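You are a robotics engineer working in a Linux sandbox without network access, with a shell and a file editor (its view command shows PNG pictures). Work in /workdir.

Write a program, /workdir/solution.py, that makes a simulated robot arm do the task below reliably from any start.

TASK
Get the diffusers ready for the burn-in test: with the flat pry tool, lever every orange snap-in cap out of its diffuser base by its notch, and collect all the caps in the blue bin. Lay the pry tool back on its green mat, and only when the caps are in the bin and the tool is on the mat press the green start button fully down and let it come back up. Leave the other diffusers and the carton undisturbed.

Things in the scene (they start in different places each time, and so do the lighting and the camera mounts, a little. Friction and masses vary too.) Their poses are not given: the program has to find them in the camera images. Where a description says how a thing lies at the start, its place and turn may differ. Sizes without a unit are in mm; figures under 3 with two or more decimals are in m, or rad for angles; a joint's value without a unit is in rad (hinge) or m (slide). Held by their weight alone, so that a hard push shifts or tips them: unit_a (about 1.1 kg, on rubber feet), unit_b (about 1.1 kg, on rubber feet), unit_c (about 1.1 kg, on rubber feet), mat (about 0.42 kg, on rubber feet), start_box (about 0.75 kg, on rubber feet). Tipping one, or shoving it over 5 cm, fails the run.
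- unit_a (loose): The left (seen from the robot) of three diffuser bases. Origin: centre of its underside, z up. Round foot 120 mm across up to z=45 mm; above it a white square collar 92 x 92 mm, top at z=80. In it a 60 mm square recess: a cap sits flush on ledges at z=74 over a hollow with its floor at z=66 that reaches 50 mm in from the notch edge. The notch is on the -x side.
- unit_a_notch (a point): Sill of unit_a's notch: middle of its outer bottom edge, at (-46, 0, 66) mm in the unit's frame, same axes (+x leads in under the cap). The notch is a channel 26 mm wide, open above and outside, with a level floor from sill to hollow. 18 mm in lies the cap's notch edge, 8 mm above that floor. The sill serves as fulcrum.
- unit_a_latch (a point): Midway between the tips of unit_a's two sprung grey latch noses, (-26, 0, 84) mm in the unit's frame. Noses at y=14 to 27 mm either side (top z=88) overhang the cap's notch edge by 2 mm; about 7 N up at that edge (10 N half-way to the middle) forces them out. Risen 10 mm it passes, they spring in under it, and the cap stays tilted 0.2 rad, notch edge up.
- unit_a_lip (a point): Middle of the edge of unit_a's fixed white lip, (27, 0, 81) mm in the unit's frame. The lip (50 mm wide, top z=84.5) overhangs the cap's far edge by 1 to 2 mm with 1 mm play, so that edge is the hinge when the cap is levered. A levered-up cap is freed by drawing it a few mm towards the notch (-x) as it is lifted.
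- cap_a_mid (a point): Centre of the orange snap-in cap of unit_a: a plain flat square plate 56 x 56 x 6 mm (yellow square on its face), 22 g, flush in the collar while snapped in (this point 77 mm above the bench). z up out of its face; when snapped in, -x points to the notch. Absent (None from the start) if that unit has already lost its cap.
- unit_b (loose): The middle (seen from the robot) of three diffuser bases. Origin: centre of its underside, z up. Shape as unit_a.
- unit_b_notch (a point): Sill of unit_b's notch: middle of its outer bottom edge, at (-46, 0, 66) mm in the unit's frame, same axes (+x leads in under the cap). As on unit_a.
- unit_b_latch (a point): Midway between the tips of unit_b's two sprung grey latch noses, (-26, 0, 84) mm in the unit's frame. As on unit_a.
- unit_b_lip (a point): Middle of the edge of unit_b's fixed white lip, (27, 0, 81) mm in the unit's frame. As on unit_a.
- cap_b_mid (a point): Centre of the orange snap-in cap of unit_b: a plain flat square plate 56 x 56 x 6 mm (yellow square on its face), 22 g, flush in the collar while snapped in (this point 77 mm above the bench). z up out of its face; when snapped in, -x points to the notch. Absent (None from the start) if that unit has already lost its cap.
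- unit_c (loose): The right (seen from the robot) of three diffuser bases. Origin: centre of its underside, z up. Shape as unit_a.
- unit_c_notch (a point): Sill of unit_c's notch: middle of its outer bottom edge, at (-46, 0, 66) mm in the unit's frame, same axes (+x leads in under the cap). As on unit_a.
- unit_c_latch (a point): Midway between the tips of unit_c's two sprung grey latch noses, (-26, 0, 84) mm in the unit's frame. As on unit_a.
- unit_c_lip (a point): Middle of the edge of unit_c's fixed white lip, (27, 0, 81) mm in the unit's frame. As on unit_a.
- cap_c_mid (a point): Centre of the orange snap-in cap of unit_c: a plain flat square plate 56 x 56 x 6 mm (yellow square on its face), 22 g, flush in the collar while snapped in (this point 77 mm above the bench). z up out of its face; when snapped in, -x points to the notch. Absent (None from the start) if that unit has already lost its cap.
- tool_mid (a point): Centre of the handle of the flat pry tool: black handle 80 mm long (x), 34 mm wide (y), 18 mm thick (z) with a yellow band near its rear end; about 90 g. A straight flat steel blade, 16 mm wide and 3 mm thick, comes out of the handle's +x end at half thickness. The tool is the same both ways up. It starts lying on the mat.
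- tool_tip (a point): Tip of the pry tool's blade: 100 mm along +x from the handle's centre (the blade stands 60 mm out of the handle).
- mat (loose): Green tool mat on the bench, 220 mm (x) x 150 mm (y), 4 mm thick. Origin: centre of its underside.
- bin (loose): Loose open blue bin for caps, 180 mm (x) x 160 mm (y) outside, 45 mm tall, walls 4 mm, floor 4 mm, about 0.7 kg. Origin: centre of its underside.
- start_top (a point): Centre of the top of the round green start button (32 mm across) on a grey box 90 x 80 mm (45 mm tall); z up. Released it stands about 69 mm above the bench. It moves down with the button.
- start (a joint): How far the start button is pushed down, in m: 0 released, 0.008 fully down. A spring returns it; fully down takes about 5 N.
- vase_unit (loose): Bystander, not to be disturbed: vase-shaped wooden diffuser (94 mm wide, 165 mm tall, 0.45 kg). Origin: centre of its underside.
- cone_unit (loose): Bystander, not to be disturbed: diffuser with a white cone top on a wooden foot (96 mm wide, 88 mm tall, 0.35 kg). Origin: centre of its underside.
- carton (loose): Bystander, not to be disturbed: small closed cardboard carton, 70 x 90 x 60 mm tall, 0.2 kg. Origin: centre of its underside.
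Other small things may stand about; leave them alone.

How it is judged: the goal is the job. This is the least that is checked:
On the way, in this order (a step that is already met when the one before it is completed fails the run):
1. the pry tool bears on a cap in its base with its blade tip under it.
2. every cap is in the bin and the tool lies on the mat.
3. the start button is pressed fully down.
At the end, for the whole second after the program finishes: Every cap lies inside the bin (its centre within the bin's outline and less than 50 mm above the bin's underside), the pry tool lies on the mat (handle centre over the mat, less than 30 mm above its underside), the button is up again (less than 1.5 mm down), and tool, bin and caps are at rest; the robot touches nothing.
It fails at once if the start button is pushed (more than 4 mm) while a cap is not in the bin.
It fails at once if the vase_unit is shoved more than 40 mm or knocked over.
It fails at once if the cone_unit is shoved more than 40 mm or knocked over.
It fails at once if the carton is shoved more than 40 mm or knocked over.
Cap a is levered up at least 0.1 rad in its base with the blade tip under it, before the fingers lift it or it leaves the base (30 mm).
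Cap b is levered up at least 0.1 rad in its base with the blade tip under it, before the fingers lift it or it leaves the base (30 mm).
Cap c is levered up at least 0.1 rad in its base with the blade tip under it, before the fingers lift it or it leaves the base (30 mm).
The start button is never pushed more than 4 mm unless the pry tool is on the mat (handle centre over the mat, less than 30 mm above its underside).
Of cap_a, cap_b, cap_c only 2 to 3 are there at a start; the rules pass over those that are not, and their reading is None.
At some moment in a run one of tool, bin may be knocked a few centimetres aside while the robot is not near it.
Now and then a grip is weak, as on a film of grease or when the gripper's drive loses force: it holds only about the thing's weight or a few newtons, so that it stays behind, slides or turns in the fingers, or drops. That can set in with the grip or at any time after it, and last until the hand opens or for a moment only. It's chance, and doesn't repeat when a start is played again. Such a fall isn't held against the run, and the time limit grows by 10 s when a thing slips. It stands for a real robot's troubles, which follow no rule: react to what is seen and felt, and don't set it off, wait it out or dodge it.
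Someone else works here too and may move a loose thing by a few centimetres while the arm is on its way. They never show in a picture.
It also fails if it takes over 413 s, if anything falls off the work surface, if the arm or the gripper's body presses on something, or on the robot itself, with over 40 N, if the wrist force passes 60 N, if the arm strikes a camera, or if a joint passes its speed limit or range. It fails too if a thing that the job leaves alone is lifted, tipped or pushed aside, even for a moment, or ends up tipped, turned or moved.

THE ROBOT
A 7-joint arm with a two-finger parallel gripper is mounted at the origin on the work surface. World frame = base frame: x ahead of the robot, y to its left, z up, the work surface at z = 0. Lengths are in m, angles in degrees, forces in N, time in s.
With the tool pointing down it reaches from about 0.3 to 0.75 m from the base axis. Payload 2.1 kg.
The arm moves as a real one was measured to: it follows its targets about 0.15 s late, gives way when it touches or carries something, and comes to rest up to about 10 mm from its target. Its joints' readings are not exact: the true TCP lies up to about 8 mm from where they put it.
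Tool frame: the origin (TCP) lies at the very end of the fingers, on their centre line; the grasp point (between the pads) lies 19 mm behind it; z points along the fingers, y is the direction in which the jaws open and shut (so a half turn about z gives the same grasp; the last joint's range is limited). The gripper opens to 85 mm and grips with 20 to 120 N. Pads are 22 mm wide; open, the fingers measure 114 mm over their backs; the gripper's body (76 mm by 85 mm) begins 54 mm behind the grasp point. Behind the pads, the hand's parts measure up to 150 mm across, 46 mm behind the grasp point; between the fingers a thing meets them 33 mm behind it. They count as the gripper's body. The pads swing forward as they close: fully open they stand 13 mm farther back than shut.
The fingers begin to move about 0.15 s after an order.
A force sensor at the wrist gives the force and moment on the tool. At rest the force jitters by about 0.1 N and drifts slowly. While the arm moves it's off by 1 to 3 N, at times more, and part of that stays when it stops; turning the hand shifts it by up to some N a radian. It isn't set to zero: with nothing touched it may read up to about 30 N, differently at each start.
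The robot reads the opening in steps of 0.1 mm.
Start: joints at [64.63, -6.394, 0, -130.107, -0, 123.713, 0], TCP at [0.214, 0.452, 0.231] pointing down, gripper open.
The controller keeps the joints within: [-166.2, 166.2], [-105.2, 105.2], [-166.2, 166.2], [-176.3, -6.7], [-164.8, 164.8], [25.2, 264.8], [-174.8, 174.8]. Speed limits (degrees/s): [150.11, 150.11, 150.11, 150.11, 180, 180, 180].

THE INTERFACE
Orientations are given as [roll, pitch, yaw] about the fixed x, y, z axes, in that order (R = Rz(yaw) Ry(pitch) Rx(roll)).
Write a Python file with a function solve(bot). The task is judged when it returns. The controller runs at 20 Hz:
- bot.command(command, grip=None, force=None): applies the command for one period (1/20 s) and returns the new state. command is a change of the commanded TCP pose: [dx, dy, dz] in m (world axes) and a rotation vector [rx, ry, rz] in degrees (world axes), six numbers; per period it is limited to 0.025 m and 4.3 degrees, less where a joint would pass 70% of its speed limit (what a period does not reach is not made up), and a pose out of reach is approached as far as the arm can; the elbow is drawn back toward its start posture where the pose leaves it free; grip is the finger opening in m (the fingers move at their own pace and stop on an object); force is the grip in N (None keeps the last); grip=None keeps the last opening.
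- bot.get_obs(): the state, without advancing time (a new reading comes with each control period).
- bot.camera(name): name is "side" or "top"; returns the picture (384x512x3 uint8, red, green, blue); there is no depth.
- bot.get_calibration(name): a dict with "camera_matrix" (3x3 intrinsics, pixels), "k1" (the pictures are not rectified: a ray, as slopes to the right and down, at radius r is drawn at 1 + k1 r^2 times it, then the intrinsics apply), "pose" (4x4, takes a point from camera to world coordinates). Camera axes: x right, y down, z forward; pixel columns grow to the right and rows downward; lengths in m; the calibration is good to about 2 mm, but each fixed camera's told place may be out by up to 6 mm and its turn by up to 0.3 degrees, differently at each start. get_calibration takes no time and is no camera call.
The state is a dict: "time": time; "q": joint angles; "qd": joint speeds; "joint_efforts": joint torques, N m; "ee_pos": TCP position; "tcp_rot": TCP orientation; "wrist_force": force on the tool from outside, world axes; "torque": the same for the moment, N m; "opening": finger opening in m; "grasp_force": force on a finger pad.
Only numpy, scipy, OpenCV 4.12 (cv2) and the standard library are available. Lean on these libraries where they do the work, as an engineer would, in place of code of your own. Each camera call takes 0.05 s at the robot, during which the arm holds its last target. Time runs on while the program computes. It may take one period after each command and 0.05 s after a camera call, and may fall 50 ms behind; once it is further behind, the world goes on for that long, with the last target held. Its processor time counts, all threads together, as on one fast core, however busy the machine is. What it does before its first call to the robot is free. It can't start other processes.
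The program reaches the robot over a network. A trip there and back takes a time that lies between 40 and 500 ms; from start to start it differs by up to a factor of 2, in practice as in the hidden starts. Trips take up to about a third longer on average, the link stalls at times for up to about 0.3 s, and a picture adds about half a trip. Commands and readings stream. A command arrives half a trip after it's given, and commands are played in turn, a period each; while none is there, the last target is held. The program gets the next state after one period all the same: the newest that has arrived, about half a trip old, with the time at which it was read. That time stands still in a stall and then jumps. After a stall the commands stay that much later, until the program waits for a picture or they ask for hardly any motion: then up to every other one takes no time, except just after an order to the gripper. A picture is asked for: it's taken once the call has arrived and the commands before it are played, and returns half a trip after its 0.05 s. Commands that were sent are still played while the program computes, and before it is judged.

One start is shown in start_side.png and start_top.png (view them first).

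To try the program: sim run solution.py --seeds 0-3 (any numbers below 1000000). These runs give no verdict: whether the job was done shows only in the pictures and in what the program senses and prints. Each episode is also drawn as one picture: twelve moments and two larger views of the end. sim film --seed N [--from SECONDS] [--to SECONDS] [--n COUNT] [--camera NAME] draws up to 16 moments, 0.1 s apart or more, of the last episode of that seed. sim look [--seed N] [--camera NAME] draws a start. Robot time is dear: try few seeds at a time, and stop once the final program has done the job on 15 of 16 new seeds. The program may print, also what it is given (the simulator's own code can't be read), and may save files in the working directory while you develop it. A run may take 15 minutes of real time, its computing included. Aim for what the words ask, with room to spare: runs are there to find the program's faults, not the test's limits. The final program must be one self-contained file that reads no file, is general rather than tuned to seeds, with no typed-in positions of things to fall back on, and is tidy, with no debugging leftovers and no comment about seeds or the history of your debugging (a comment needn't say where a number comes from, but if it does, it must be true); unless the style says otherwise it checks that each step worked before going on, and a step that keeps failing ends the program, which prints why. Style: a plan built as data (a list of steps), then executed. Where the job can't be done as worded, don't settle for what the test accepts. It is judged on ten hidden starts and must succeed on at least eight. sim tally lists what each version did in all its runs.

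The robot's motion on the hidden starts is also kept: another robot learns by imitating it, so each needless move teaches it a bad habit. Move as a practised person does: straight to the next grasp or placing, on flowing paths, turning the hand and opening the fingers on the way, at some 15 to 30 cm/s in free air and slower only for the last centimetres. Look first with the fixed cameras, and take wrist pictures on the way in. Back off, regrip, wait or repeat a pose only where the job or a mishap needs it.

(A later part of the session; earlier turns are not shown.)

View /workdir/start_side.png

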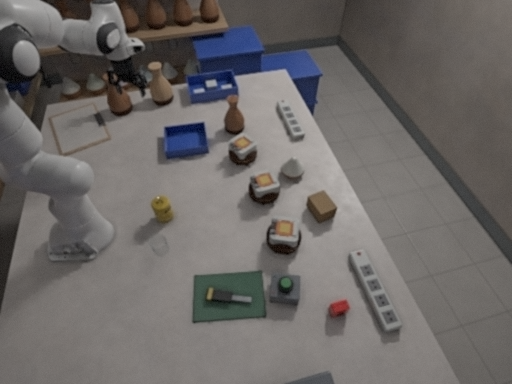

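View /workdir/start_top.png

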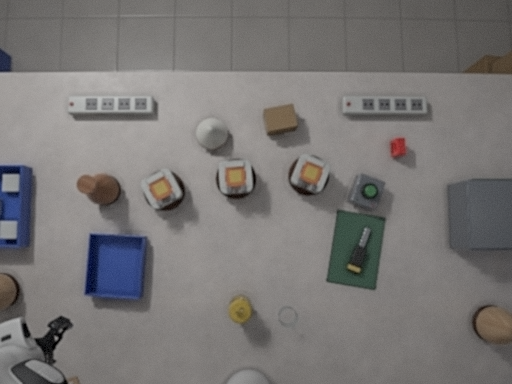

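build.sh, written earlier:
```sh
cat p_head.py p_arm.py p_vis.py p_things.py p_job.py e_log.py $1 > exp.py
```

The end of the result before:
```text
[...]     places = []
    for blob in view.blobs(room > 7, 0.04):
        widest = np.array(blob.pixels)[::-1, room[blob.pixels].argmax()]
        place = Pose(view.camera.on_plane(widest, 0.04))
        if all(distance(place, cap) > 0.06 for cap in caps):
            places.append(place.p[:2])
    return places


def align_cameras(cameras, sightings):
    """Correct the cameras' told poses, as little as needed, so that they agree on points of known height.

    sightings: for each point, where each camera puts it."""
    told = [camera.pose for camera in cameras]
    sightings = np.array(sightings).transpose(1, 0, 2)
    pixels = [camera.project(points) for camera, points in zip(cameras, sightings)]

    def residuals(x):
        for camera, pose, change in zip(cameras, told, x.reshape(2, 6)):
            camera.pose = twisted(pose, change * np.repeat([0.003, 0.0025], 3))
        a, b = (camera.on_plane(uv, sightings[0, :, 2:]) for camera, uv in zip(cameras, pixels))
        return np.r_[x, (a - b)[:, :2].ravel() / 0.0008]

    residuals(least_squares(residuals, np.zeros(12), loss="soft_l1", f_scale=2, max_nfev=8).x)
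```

```bash
cd /workdir && sed -n 62,365p p_job.py
```

```bash
cd /workdir && sh build.sh && time sim run exp.py --seeds 16 2>&1 | tail -80
```

```text
        self.offsets = []  # (place, horizontal offset between arm and cameras measured there)
        self.failures = 0  # of the step in hand

    def binned(self):
        return sum(cap.state == BINNED for cap in self.caps)

    def tool_on_mat(self):
        return not self.hold and not self.tool_lost and within(self.tool, self.mat, MAT_SIZE, 0.015) \
            and self.tool.p[2] < 0.022

    # ---- looking

    def look(self, *names, in_contact=False):
        """Pictures from the named cameras, once the arm has come to rest."""
        self.arm.hold(2, trim=NO_AXES)
        images = [self.arm.picture(name) for name in names]
        if not in_contact:
            self.arm.catch_up()
        return [Picture(rgb, self.cameras[name], self.cameras[name].past(self.arm)) for name, rgb in zip(names, images)]

    def look_at(self, points):
        """A picture from the camera that shows these points better."""
        share = {name: camera.sample(camera.past(self.arm), points).mean() for name, camera in self.cameras.items()}
        sharpness = min(0.9, 1 / np.linalg.norm(points.mean(0) - self.cameras["side"].pose.p))
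        return self.look("top" if share["top"] >= sharpness * share["side"] else "side")[0]

    def follow_bin(self, view):
        self.bin = fit_rectangle(view, bin_pixels(view), self.bin, BIN_SIZE)

    def follow_mat(self, view):
        self.mat = fit_rectangle(view, mat_pixels(view), self.mat, MAT_SIZE)

    def follow_tool(self, view):
        """Keep track of the tool lying on its mat; False if the arm is in the way."""
        if not view.shows(self.tool(TOOL_WINDOW)):
            return False
        self.follow_mat(view)
        seen = find_tool([view], last=self.tool) or find_tool([view])
        self.tool, self.tool_lost = seen or self.tool, seen is None
        return True

    def survey(self):
        """Find everything, and bring the two cameras to agree."""
        top, = self.look("top")
        asked = self.arm.state["time"]
        rgb = self.arm.picture("side")
        trip = (self.arm.state["time"] - asked - DT) / 1.5
        self.arm.lag = int(np.clip(round(trip / DT + 4.5), 6, 15))
        side = Picture(rgb, self.cameras["side"], self.cameras["side"].past(self.arm))
        top.camera.backdrop, side.camera.backdrop = top.rgb, side.rgb

        def seated_caps():
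            fits = [fit_seated_cap(top, facing_notch(top, cap)) for cap in find_caps(top, CAP_TOP)]
            return [pose for pose, quality in fits if quality > 0.75]

        pairs = [(cap, follow_seated_cap(side, cap)) for cap in seated_caps()]
        pairs.append((find_button(top), find_button(side)))
        tool = find_tool([top])
        if tool and distance(tool, side.camera.pose) < 0.6:
            pairs.append((tool, find_tool([side], last=tool)))
        pairs = [(a.p, b.p) for a, b in pairs if a and b and distance(a, b) < 0.035]
        if pairs:
            align_cameras([top.camera, side.camera], pairs)

        caps = sorted(seated_caps(), key=lambda cap: -cap.p[1])
        self.tool, self.button = find_tool([top], last=tool), find_button(top)
        self.mat = find_rectangle(top, mat_pixels(top), MAT_SIZE, MAT_TOP)
        self.bin = find_rectangle(top, bin_pixels(top), BIN_SIZE, BIN_TOP)
        self.tall_things = find_tall_things(top, caps)
        missing = [name for name in ("tool", "button", "mat", "bin") if getattr(self, name) is None]
        if missing or not 2 <= len(caps) <= 3:
            raise Mishap(f"{len(caps)} caps in view; not found: {', '.join(missing) or 'nothing else'}")
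        self.caps = [Cap(f"cap {k + 1}", pose, side) for k, pose in enumerate(caps)]

    def lookouts(self, place):
        """Move clear of a place, then clear of everything; yields both cameras' pictures and whether it is the last."""
        angle = azimuth(place) + 0.7
        beside = hand_at(0.39 * heading(angle) + 0.2 * UP, angle - 0.3)
        for pose in [beside] * bool(angle < azimuth(self.home)) + [self.home]:
            self.arm.move(self.route(pose), blend=11)
            views = self.look("top", "side")
            self.follow_mat(views[0])
            self.follow_bin(views[0])
            yield views, pose is self.home

    def search_tool(self):
        self.arm.grip(TOOL_OPENING, after=20)
        for views, last in self.lookouts(self.tool):
            tool = find_tool(views, lying_flat=False)
            if tool and (last or all(view.shows(tool(TOOL_BODY)) for view in views)):
                self.tool, self.tool_lost = tool, False
                return
        raise Mishap("the pry tool is not in view")

    def stray_caps(self, top):
        """The caps in view that are neither well inside the bin nor accounted for elsewhere."""
        known = [top.camera.project(cap.pose.p) for cap in self.caps if cap.state in (SNAPPED, LEVERED, LOOSE)]
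        return [cap for cap in find_caps(top, 0.03) if not within(cap, self.bin, BIN_SIZE, 0.02)
                and all(np.linalg.norm(top.camera.project(cap.p) - pixel) > 12 for pixel in known)]

    def search_cap(self, cap):
        self.arm.grip(CAP_OPENING, after=20)
        for (top, side), last in self.lookouts(cap.pose):
            stray = min(self.stray_caps(top), key=lambda pose: distance(pose, cap.pose), default=None)
            if stray:
                return self.take_note(cap, fit_loose_cap([top, side], stray), top, side)
            floor = self.bin(grid(range(-84, 85, 2), range(-74, 75, 2), -35))
            in_bin = (top.sample(top.warm * top.seen, floor) > 0.05).sum() / 28**2  # orange area, in caps
            if in_bin > 0.4 + self.binned() or last and in_bin > 0.4 and distance(cap.pose, self.bin) < 0.25:
                cap.state = BINNED
                return
        raise Mishap(f"{cap.name} is not in view")

    def take_note(self, cap, pose, top, side):
        """Decide from where a cap has turned up what is to be done with it."""
        cap.pose, cap.state = pose, LOOSE
        if pose.p[2] < 0.04 and within(pose, self.bin, BIN_SIZE, 0.008):
            cap.state = BINNED
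        elif not cap.freed:
            place = top.camera.on_plane(top.camera.project(pose.p), CAP_TOP)
            cap.pose = cap.seat = fit_seated_cap(top, facing_notch(top, Pose.of(place, pose.yaw)))[0]
            cap.state, cap.flat_view = SNAPPED, side
        elif pose.p[2] > 0.072:
            tilt = cap_tilt(cap.flat_view, side, cap.seat) if distance(pose, cap.seat) < 0.006 else None
            if tilt is not None and abs(tilt) < 0.04:
                cap.pose, cap.state = cap.seat, SNAPPED
            else:
                yaw = cap.seat.yaw + wrap(pose.yaw - cap.seat.yaw, np.pi / 2)
                cap.pose, cap.state = Pose.of(pose.p, yaw, -LEVERED_TILT), LEVERED

    # ---- moving

    def route(self, goal, load=()):
        """Waypoints that leave the present place and lead to goal over whatever stands in the way.

        load: corners, in the hand's frame, of what the hand carries."""
        corners = np.array([*load, *fingertips(0)])
        way, self.way_out = self.way_out, []
        start = way[-1][0] if way else self.arm.goal
        if distance(start, goal) > 0.04:
            line = np.linspace(start.p, goal.p, 21)[:, :2]
            reach = np.linspace(start(corners), goal(corners), 21)[..., :2]
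            height = CLEAR
            for thing in self.tall_things:
                for gaps, needed in ((np.linalg.norm(line - thing, axis=-1), 0.135),
                                     (np.linalg.norm(reach - thing, axis=-1).min(1), 0.075)):
                    if gaps.min() < min(needed, gaps[0] - 0.005, gaps[-1] - 0.005):
                        height = TALL
            ends = [max(pose, resting(pose, corners, height), key=lambda p: p.p[2]) for pose in (start, goal)]
            middle = twisted(ends[0], twist(*ends) / 2)
            outward = max(0.39 - np.hypot(*middle.p[:2]), 0) * heading(azimuth(middle))
            way += [(ends[0], 0.2), (middle.shifted(outward), TRAVEL), (ends[1], TRAVEL)]
        return way + [(goal, 0.2)]

    def travel(self, goal, load=(), until=None):
        """Go to goal and take up the offset between arm and cameras that was measured nearest to it."""
        self.arm.move(self.route(goal, load), until, blend=11)
        if self.offsets:
            _, offset = min(reversed(self.offsets), key=lambda entry: distance(entry[0], self.arm.goal))
            self.arm.set_offset([*offset, self.arm.offset[2]])

    def go_down(self, lead, pose, above, below, stop=bool):
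        """After the waypoints lead, come down to pose, creeping from a little above it to a little below.

        True if the hand met something, or stop() said so."""
        arm = self.arm
        way = lead + [(pose.shifted(UP * (above + 0.012)), NEAR), (pose.shifted(UP * above), 0.045),
                      (pose.shifted(-UP * below), arm.creep)]

        def stopped():
            return arm.feels(UP, 2) or stop()

        return arm.move(way, stopped, LEVEL_AXES) or arm.hold(arm.lag if below else 0, stopped, LEVEL_AXES)

    def feel_surface(self, lead, hand, opening, surface):
        """Come down with open fingers until they touch; how much higher than expected that was, or None."""
        if self.go_down(lead, resting(hand, fingertips(opening), surface), 0.007, 0.012):
            return self.arm.pose(fingertips(opening))[:, 2].min() - surface
        return None

    def back_up(self, height):
        self.way_out = [(self.arm.goal.shifted(UP * height), NEAR)]

    def pinch(self, width, force, pose):
        """Close the fingers on something of this width while easing to pose; True if they hold it firmly."""
        arm = self.arm

        def firm():
            return arm.state["grasp_force"] > 0.6 * force

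        for _ in range(2):
            arm.grip(0, force)
            arm.move([(pose, 0.06)], trim=NO_AXES, blend=3)
            arm.hold(arm.lag + 10, lambda: firm() or arm.opening < width - 0.008, NO_AXES)
            if firm() or abs(arm.opening - width) > 0.005:
                break
            arm.grip(width + 0.012)  # the grip is weak: take it afresh
            arm.hold(6, trim=NO_AXES)
        return firm() and abs(arm.opening - width) < 0.005

    # ---- the pry tool

    def tool_dropped(self):
        return self.arm.opening < 0.024

    def grip_failed(self):
        return self.tool_dropped() or self.arm.state["grasp_force"] < 0.5 * TOOL_FORCE

    def check_tool_held(self):
        if self.tool_dropped():
            tool, self.hold, self.regrip = self.arm.pose @ self.hold.inv(), None, False
            self.tool = Pose.of([*tool.p[:2], MAT_TOP + 0.009], tool.yaw)
            self.tool_lost = not within(self.tool, self.mat, MAT_SIZE)
            self.arm.point = np.zeros(3)
            raise Mishap("the pry tool slipped out of the fingers")

    def take_tool(self):
        arm = self.arm
        opening = TOOL_OPENING if self.failures < 2 else 0.08
        flat = abs(self.tool.rise) < 0.1 and self.tool.p[2] < 0.02

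        def grasp():
            return hand_at(self.tool([0, 0, -0.007]), self.tool.yaw, np.clip(self.tool.rise + HAND_TILT, -0.3, 0.4))

        def give_up(reason, lost):
            arm.grip(opening)
            self.back_up(0.04)
            self.tool_lost = lost
            raise Mishap(reason)

        arm.grip(opening, after=10)
        if flat:
            self.travel(grasp().shifted([-0.06, 0.07, 0.09]))
            seen = find_tool([self.look_at(self.tool(TOOL_BODY))], last=self.tool)
            if seen is None:
                give_up("the pry tool is not where it was", lost=True)
            surface = MAT_TOP if within(seen, self.mat, MAT_SIZE) else 0.0
            self.tool = Pose.of([*seen.p[:2], surface + 0.009], seen.yaw)
            pose = resting(grasp(), fingertips(0.032), surface + 0.001)
            error = self.feel_surface([(pose.shifted(UP * 0.06), 0.17)], pose, opening, surface)
            if error is None or abs(arm.offset[2] + error) > 0.011:
                give_up("the fingers did not come down beside the pry tool", lost=self.failures > 0)
            arm.set_offset(arm.offset + UP * error)
        else:
            pose = max(grasp(), resting(grasp(), fingertips(0.032), 0.003), key=lambda p: p.p[2])
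            self.travel(pose.shifted(UP * 0.06))
            if self.go_down([], pose, 0.01, 0) and arm.pose.p[2] > pose.p[2] + 0.008:
                give_up("the fingers did not come down beside the pry tool", lost=True)
        if not self.pinch(0.033, TOOL_FORCE, pose):
            give_up("the fingers did not get hold of the pry tool", lost=not flat)

        hand = self.tool.inv() @ arm.pose
        self.hold, self.misses, self.regrip = hand_at(hand.p * [1, 0, 1], 0, hand.rise), 0, not flat
        self.back_up(0.03)
        if any(distance(self.tool @ BLADE_TIP, cap.seat) < 0.042 for cap in self.caps):  # still in a notch
            self.way_out = [(arm.goal.shifted(-0.05 * heading(self.tool.yaw)), 0.04)]

    def see_held_tool(self, top, side):
        """Measure the held tool: sideways its place tells the arm's offset, otherwise how it sits in the fingers."""
        arm = self.arm
        for _ in range(2):
            expected = arm.pose @ self.hold.inv()
            seen = find_held_tool(top, side, expected)
            if seen is None:
                return False
            across = expected.R[:, 1] * [1, 1, 0]
            sideways = (seen.p - expected.p) @ across
            arm.set_offset(arm.offset - sideways * across)
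            if abs(sideways) < 0.006:
                break
            top.seen, side.seen = top.camera.past(arm), side.camera.past(arm)
        hand = seen.inv() @ arm.pose
        self.hold = hand_at(hand.p * [1, 0, 1], 0, np.arctan2(hand.R[2, 0], hand.R[0, 0]))
        self.offsets.append((seen, arm.offset[:2].copy()))
        return True

    def tip_at(self, cap, x, z, rise):
        """The hand's pose that puts the blade's tip at (x, 0, z) in the base's frame, pointing up by rise degrees."""
        return cap.base @ Pose.of([x, 0, z], 0, np.radians(rise)) @ BLADE_TIP.inv() @ self.hold

    def lever(self, cap):
        lead = self.aim_blade(cap)
        floor = self.insert_blade(cap, lead)
        self.press_handle(cap, floor)
        cap.state, cap.freed, cap.pose = LEVERED, True, hinged(cap.seat, LEVERED_TILT)

    def withdraw(self, cap, way_out, reason=None):
        """Plan to leave the notch by these waypoints; given a reason, the step has failed."""
        self.way_out = way_out + [(self.tip_at(cap, -0.066, 0.095, 2), 0.15)]
        if reason:
            self.misses += 1
            self.check_tool_held()
            raise Mishap("the grip on the pry tool went weak" if self.grip_failed() else reason)

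    def aim_blade(self, cap):
        """Bring the blade before the notch and see both in one picture; returns the waypoints to go on by."""
        # Left of the top camera the wrist would hide the handle: lean back more there, as far as the elbow allows.
        lean = min(np.interp(cap.seat.p[1], [-0.15, 0.12], [3, 10]),
                   np.interp(np.hypot(*cap.seat.p[:2]), [0.52, 0.58], [0, 10]))
        stand_off = (-0.064, 0.118 + 0.002 * lean, lean)
        self.travel(self.tip_at(cap, *stand_off), self.hold.inv()(TOOL_BODY), self.tool_dropped)
        self.check_tool_held()
        side, top = self.look("side", "top")
        self.check_tool_held()
```

```text
seed 16: ran (83.98 s, 0.94 s of it while the program computed)
  peaks (forces smoothed over 0.04 s; joint_speed as a share of its limit): {'wrist_N': 19.31, 'joint_speed': 0.61}; upsets: ['bin was moved 20 mm at 29.4 s']
  printed:
    -- 0.0 survey 0
    tool 1.2453319 0.8612139048239232
    tool 1.2527381 0.8607813151071381
    lag 11 ['(549.8 176.3 80.0 | 16.1 0.0)', '(602.3 -21.9 80.0 | 9.8 0.0)', '(524.7 -165.4 80.0 | -9.9 0.0)'] tool (388.3 382.4 14.0 | 7.9 0.0) btn (595.7 387.4 69.0 | 0.0 0.0) mat (396.7 399.6 4.0 | -3.0 0.0) bin (439.7 -374.2 45.0 | 21.9 0.0) [[0.75, 0.14], [0.59, -0.36], [0.3, 0.72], [0.25, 0.02], [0.2, -0.72]]
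    -- 1.0 take_tool 2
    tool 1.2864721 0.8633095605709158
      hold (1.6 0.0 -7.8 | 0.0 10.2) off [0.     0.     4.2183]
    -- 6.8 lever 103
    held top 0.90 (-2.5 -2.2 0.4 | -0.0 0.0)
         side 0.861 0.886 (-0.2 -0.0 -0.4 | 0.0 0.0) (0.5 -0.0 3.1 | 0.0 4.6)
      hold (4.1 0.0 -8.2 | 0.0 10.2) off [-0.5655  2.0997  4.2183]
      tip [-37.6636   0.1226  65.5178]
      tilt 0.2596528080862352
    -- 16.6 lever 266
    held top 0.95 (0.2 1.2 -0.0 | -0.0 0.0)
         side 0.909 0.909 (-0.9 -0.0 1.6 | -0.0 -0.0) (-0.9 -0.0 1.9 | -0.0 0.2)
      hold (3.8 0.0 -8.2 | 0.0 10.2) off [-0.3653  0.88    4.2183]
      tip [-37.9764  -0.7876  65.5937]
      tilt 0.29967362207490583
    -- 27.0 lever 439
    held top 0.94 (-0.6 -0.5 0.0 | -0.0 -0.0)
         side 0.888 0.890 (-3.8 -0.0 -2.8 | -0.0 0.0) (-4.9 -0.0 -2.0 | -0.0 0.7)
      hold (4.4 0.0 -8.2 | 0.0 10.2) off [-0.2813  1.4229  4.2183]
      tip [-38.2447  -0.8372  65.2965]
      tilt 0.28638701202212724
    -- 37.4 lay_tool 610
    38.2 s: could not lay the pry tool on the mat: the pry tool met something on the way
    -- 38.2 lay_tool 627
    38.3 s: could not lay the pry tool on the mat: the pry tool met something on the way
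    -- 38.3 lay_tool 628
    38.3 s: could not lay the pry tool on the mat: the pry tool met something on the way
    -- 38.3 lay_tool 629
    -- 43.3 collect 729
    tool 1.2201324 0.8578720038517802
    -- 53.8 collect 912
    tool 1.2289954 0.8689708808289753
    -- 63.7 collect 1088
    tool 1.2650334 0.8725926329952045
    -- 72.6 press_button 1244
    button 0.06274183887482697 0.008471454602715964 0.006875940315667725 17.474760410010717
    Done after 82.2 s.
    logs/r_32849.pkl
seed 16 drawn, picture: /workdir/pics/film_11_16.png
1 run

real	2m39.708s
user	0m0.040s
sys	0m0.001s
```

View /workdir/pics/film_11_16.png

```bash
cd /workdir && cat plot2.py; python3 plot2.py logs/r_32849.pkl 0 730 11
```

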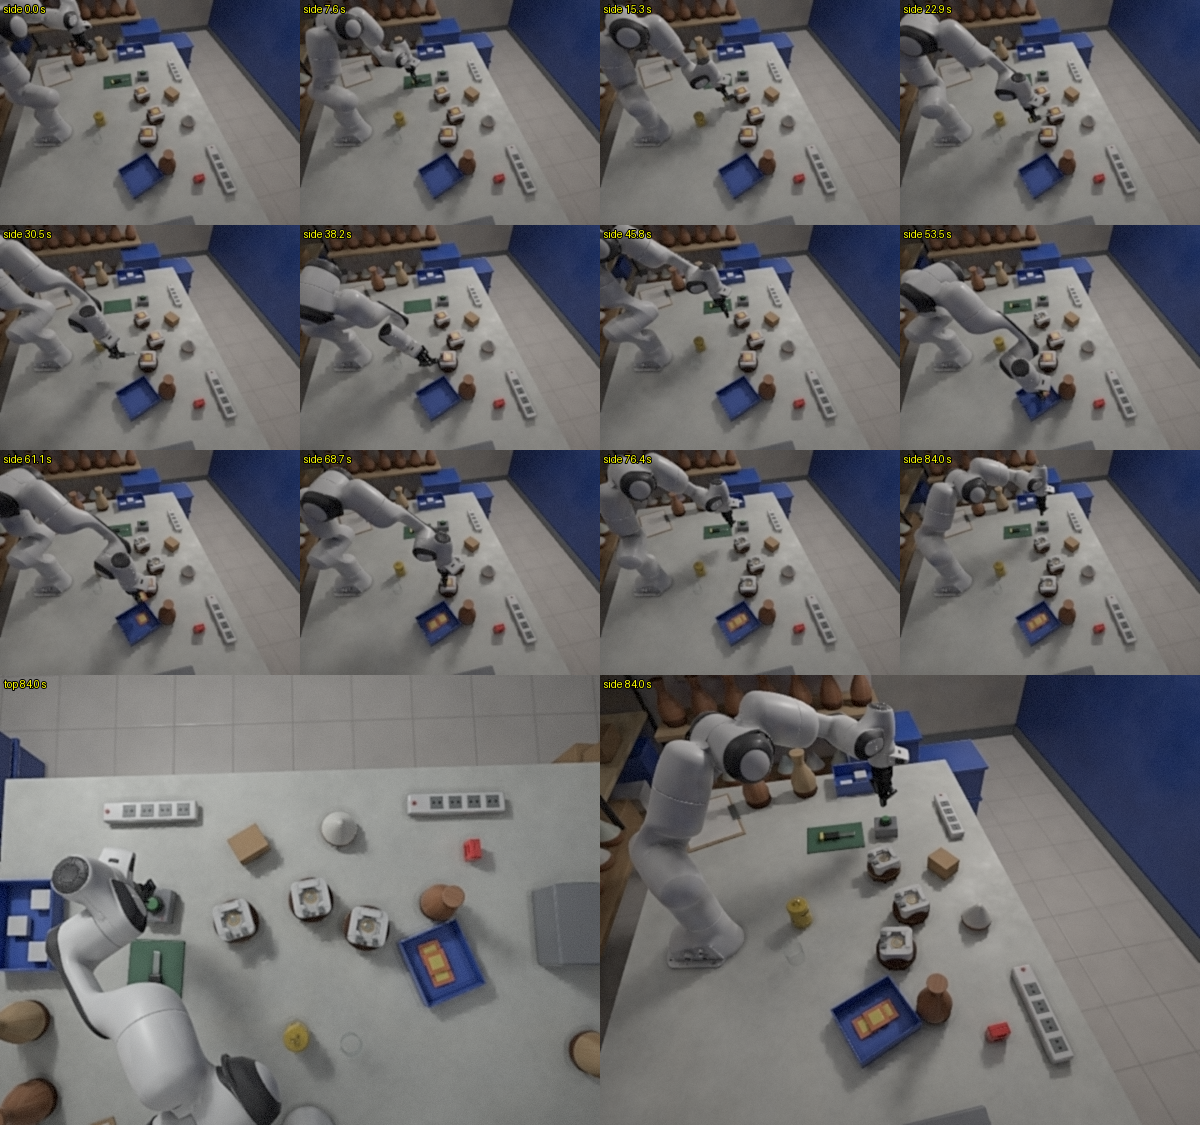

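```text
exec(open('lib.py').read())
from plot import chart
d=load(sys.argv[1]);a,b,lag=map(int,sys.argv[2:5]);L=d['log'];N=len(L);b=min(b,N)
P=[Pose(l[0]['ee_pos'],Rotation.from_euler('xyz',l[0]['tcp_rot'],degrees=True).as_matrix()) for l in L];G=[Pose(l[1],l[2]) for l in L]
pics=[p[4] for p in d['pics']];E=[];F=[];M=[];f0=L[a][0]['wrist_force'];m0=L[a][0]['torque']
for i in range(a,b):
    k=max([i-lag,0]+[p-1 for p in pics if p<=i]);Y=Pose.of(UP,P[i].yaw).R
    E.append(twist(G[k],P[i])[:3]@Y*1000);F.append((L[i][0]['wrist_force']-f0)@Y);M.append((L[i][0]['torque']-m0)@Y)
sp=[[np.linalg.norm(twist(G[i-1],G[i])[:3])/DT*100,np.linalg.norm(twist(P[i-1],P[i])[:3])/DT*100] for i in range(max(a,1),b)]
chart([('speed cm/s goal, meas',np.clip(sp,0,35)),('z, rise',[[np.clip(p.p[2]*1000,0,140),np.degrees(p.rise)*3] for p in P[a:b]]),('err hand frame',np.clip(E,-12,12)),('trim',[l[3]*1000 for l in L[a:b]]),('F hand frame',F),('M',M),('grip',[[l[0]['opening']*1000,l[0]['grasp_force']] for l in L[a:b]])],d['marks']+[(p,'pic') for p in pics],H=200,x0=a)
```

View /workdir/v.png

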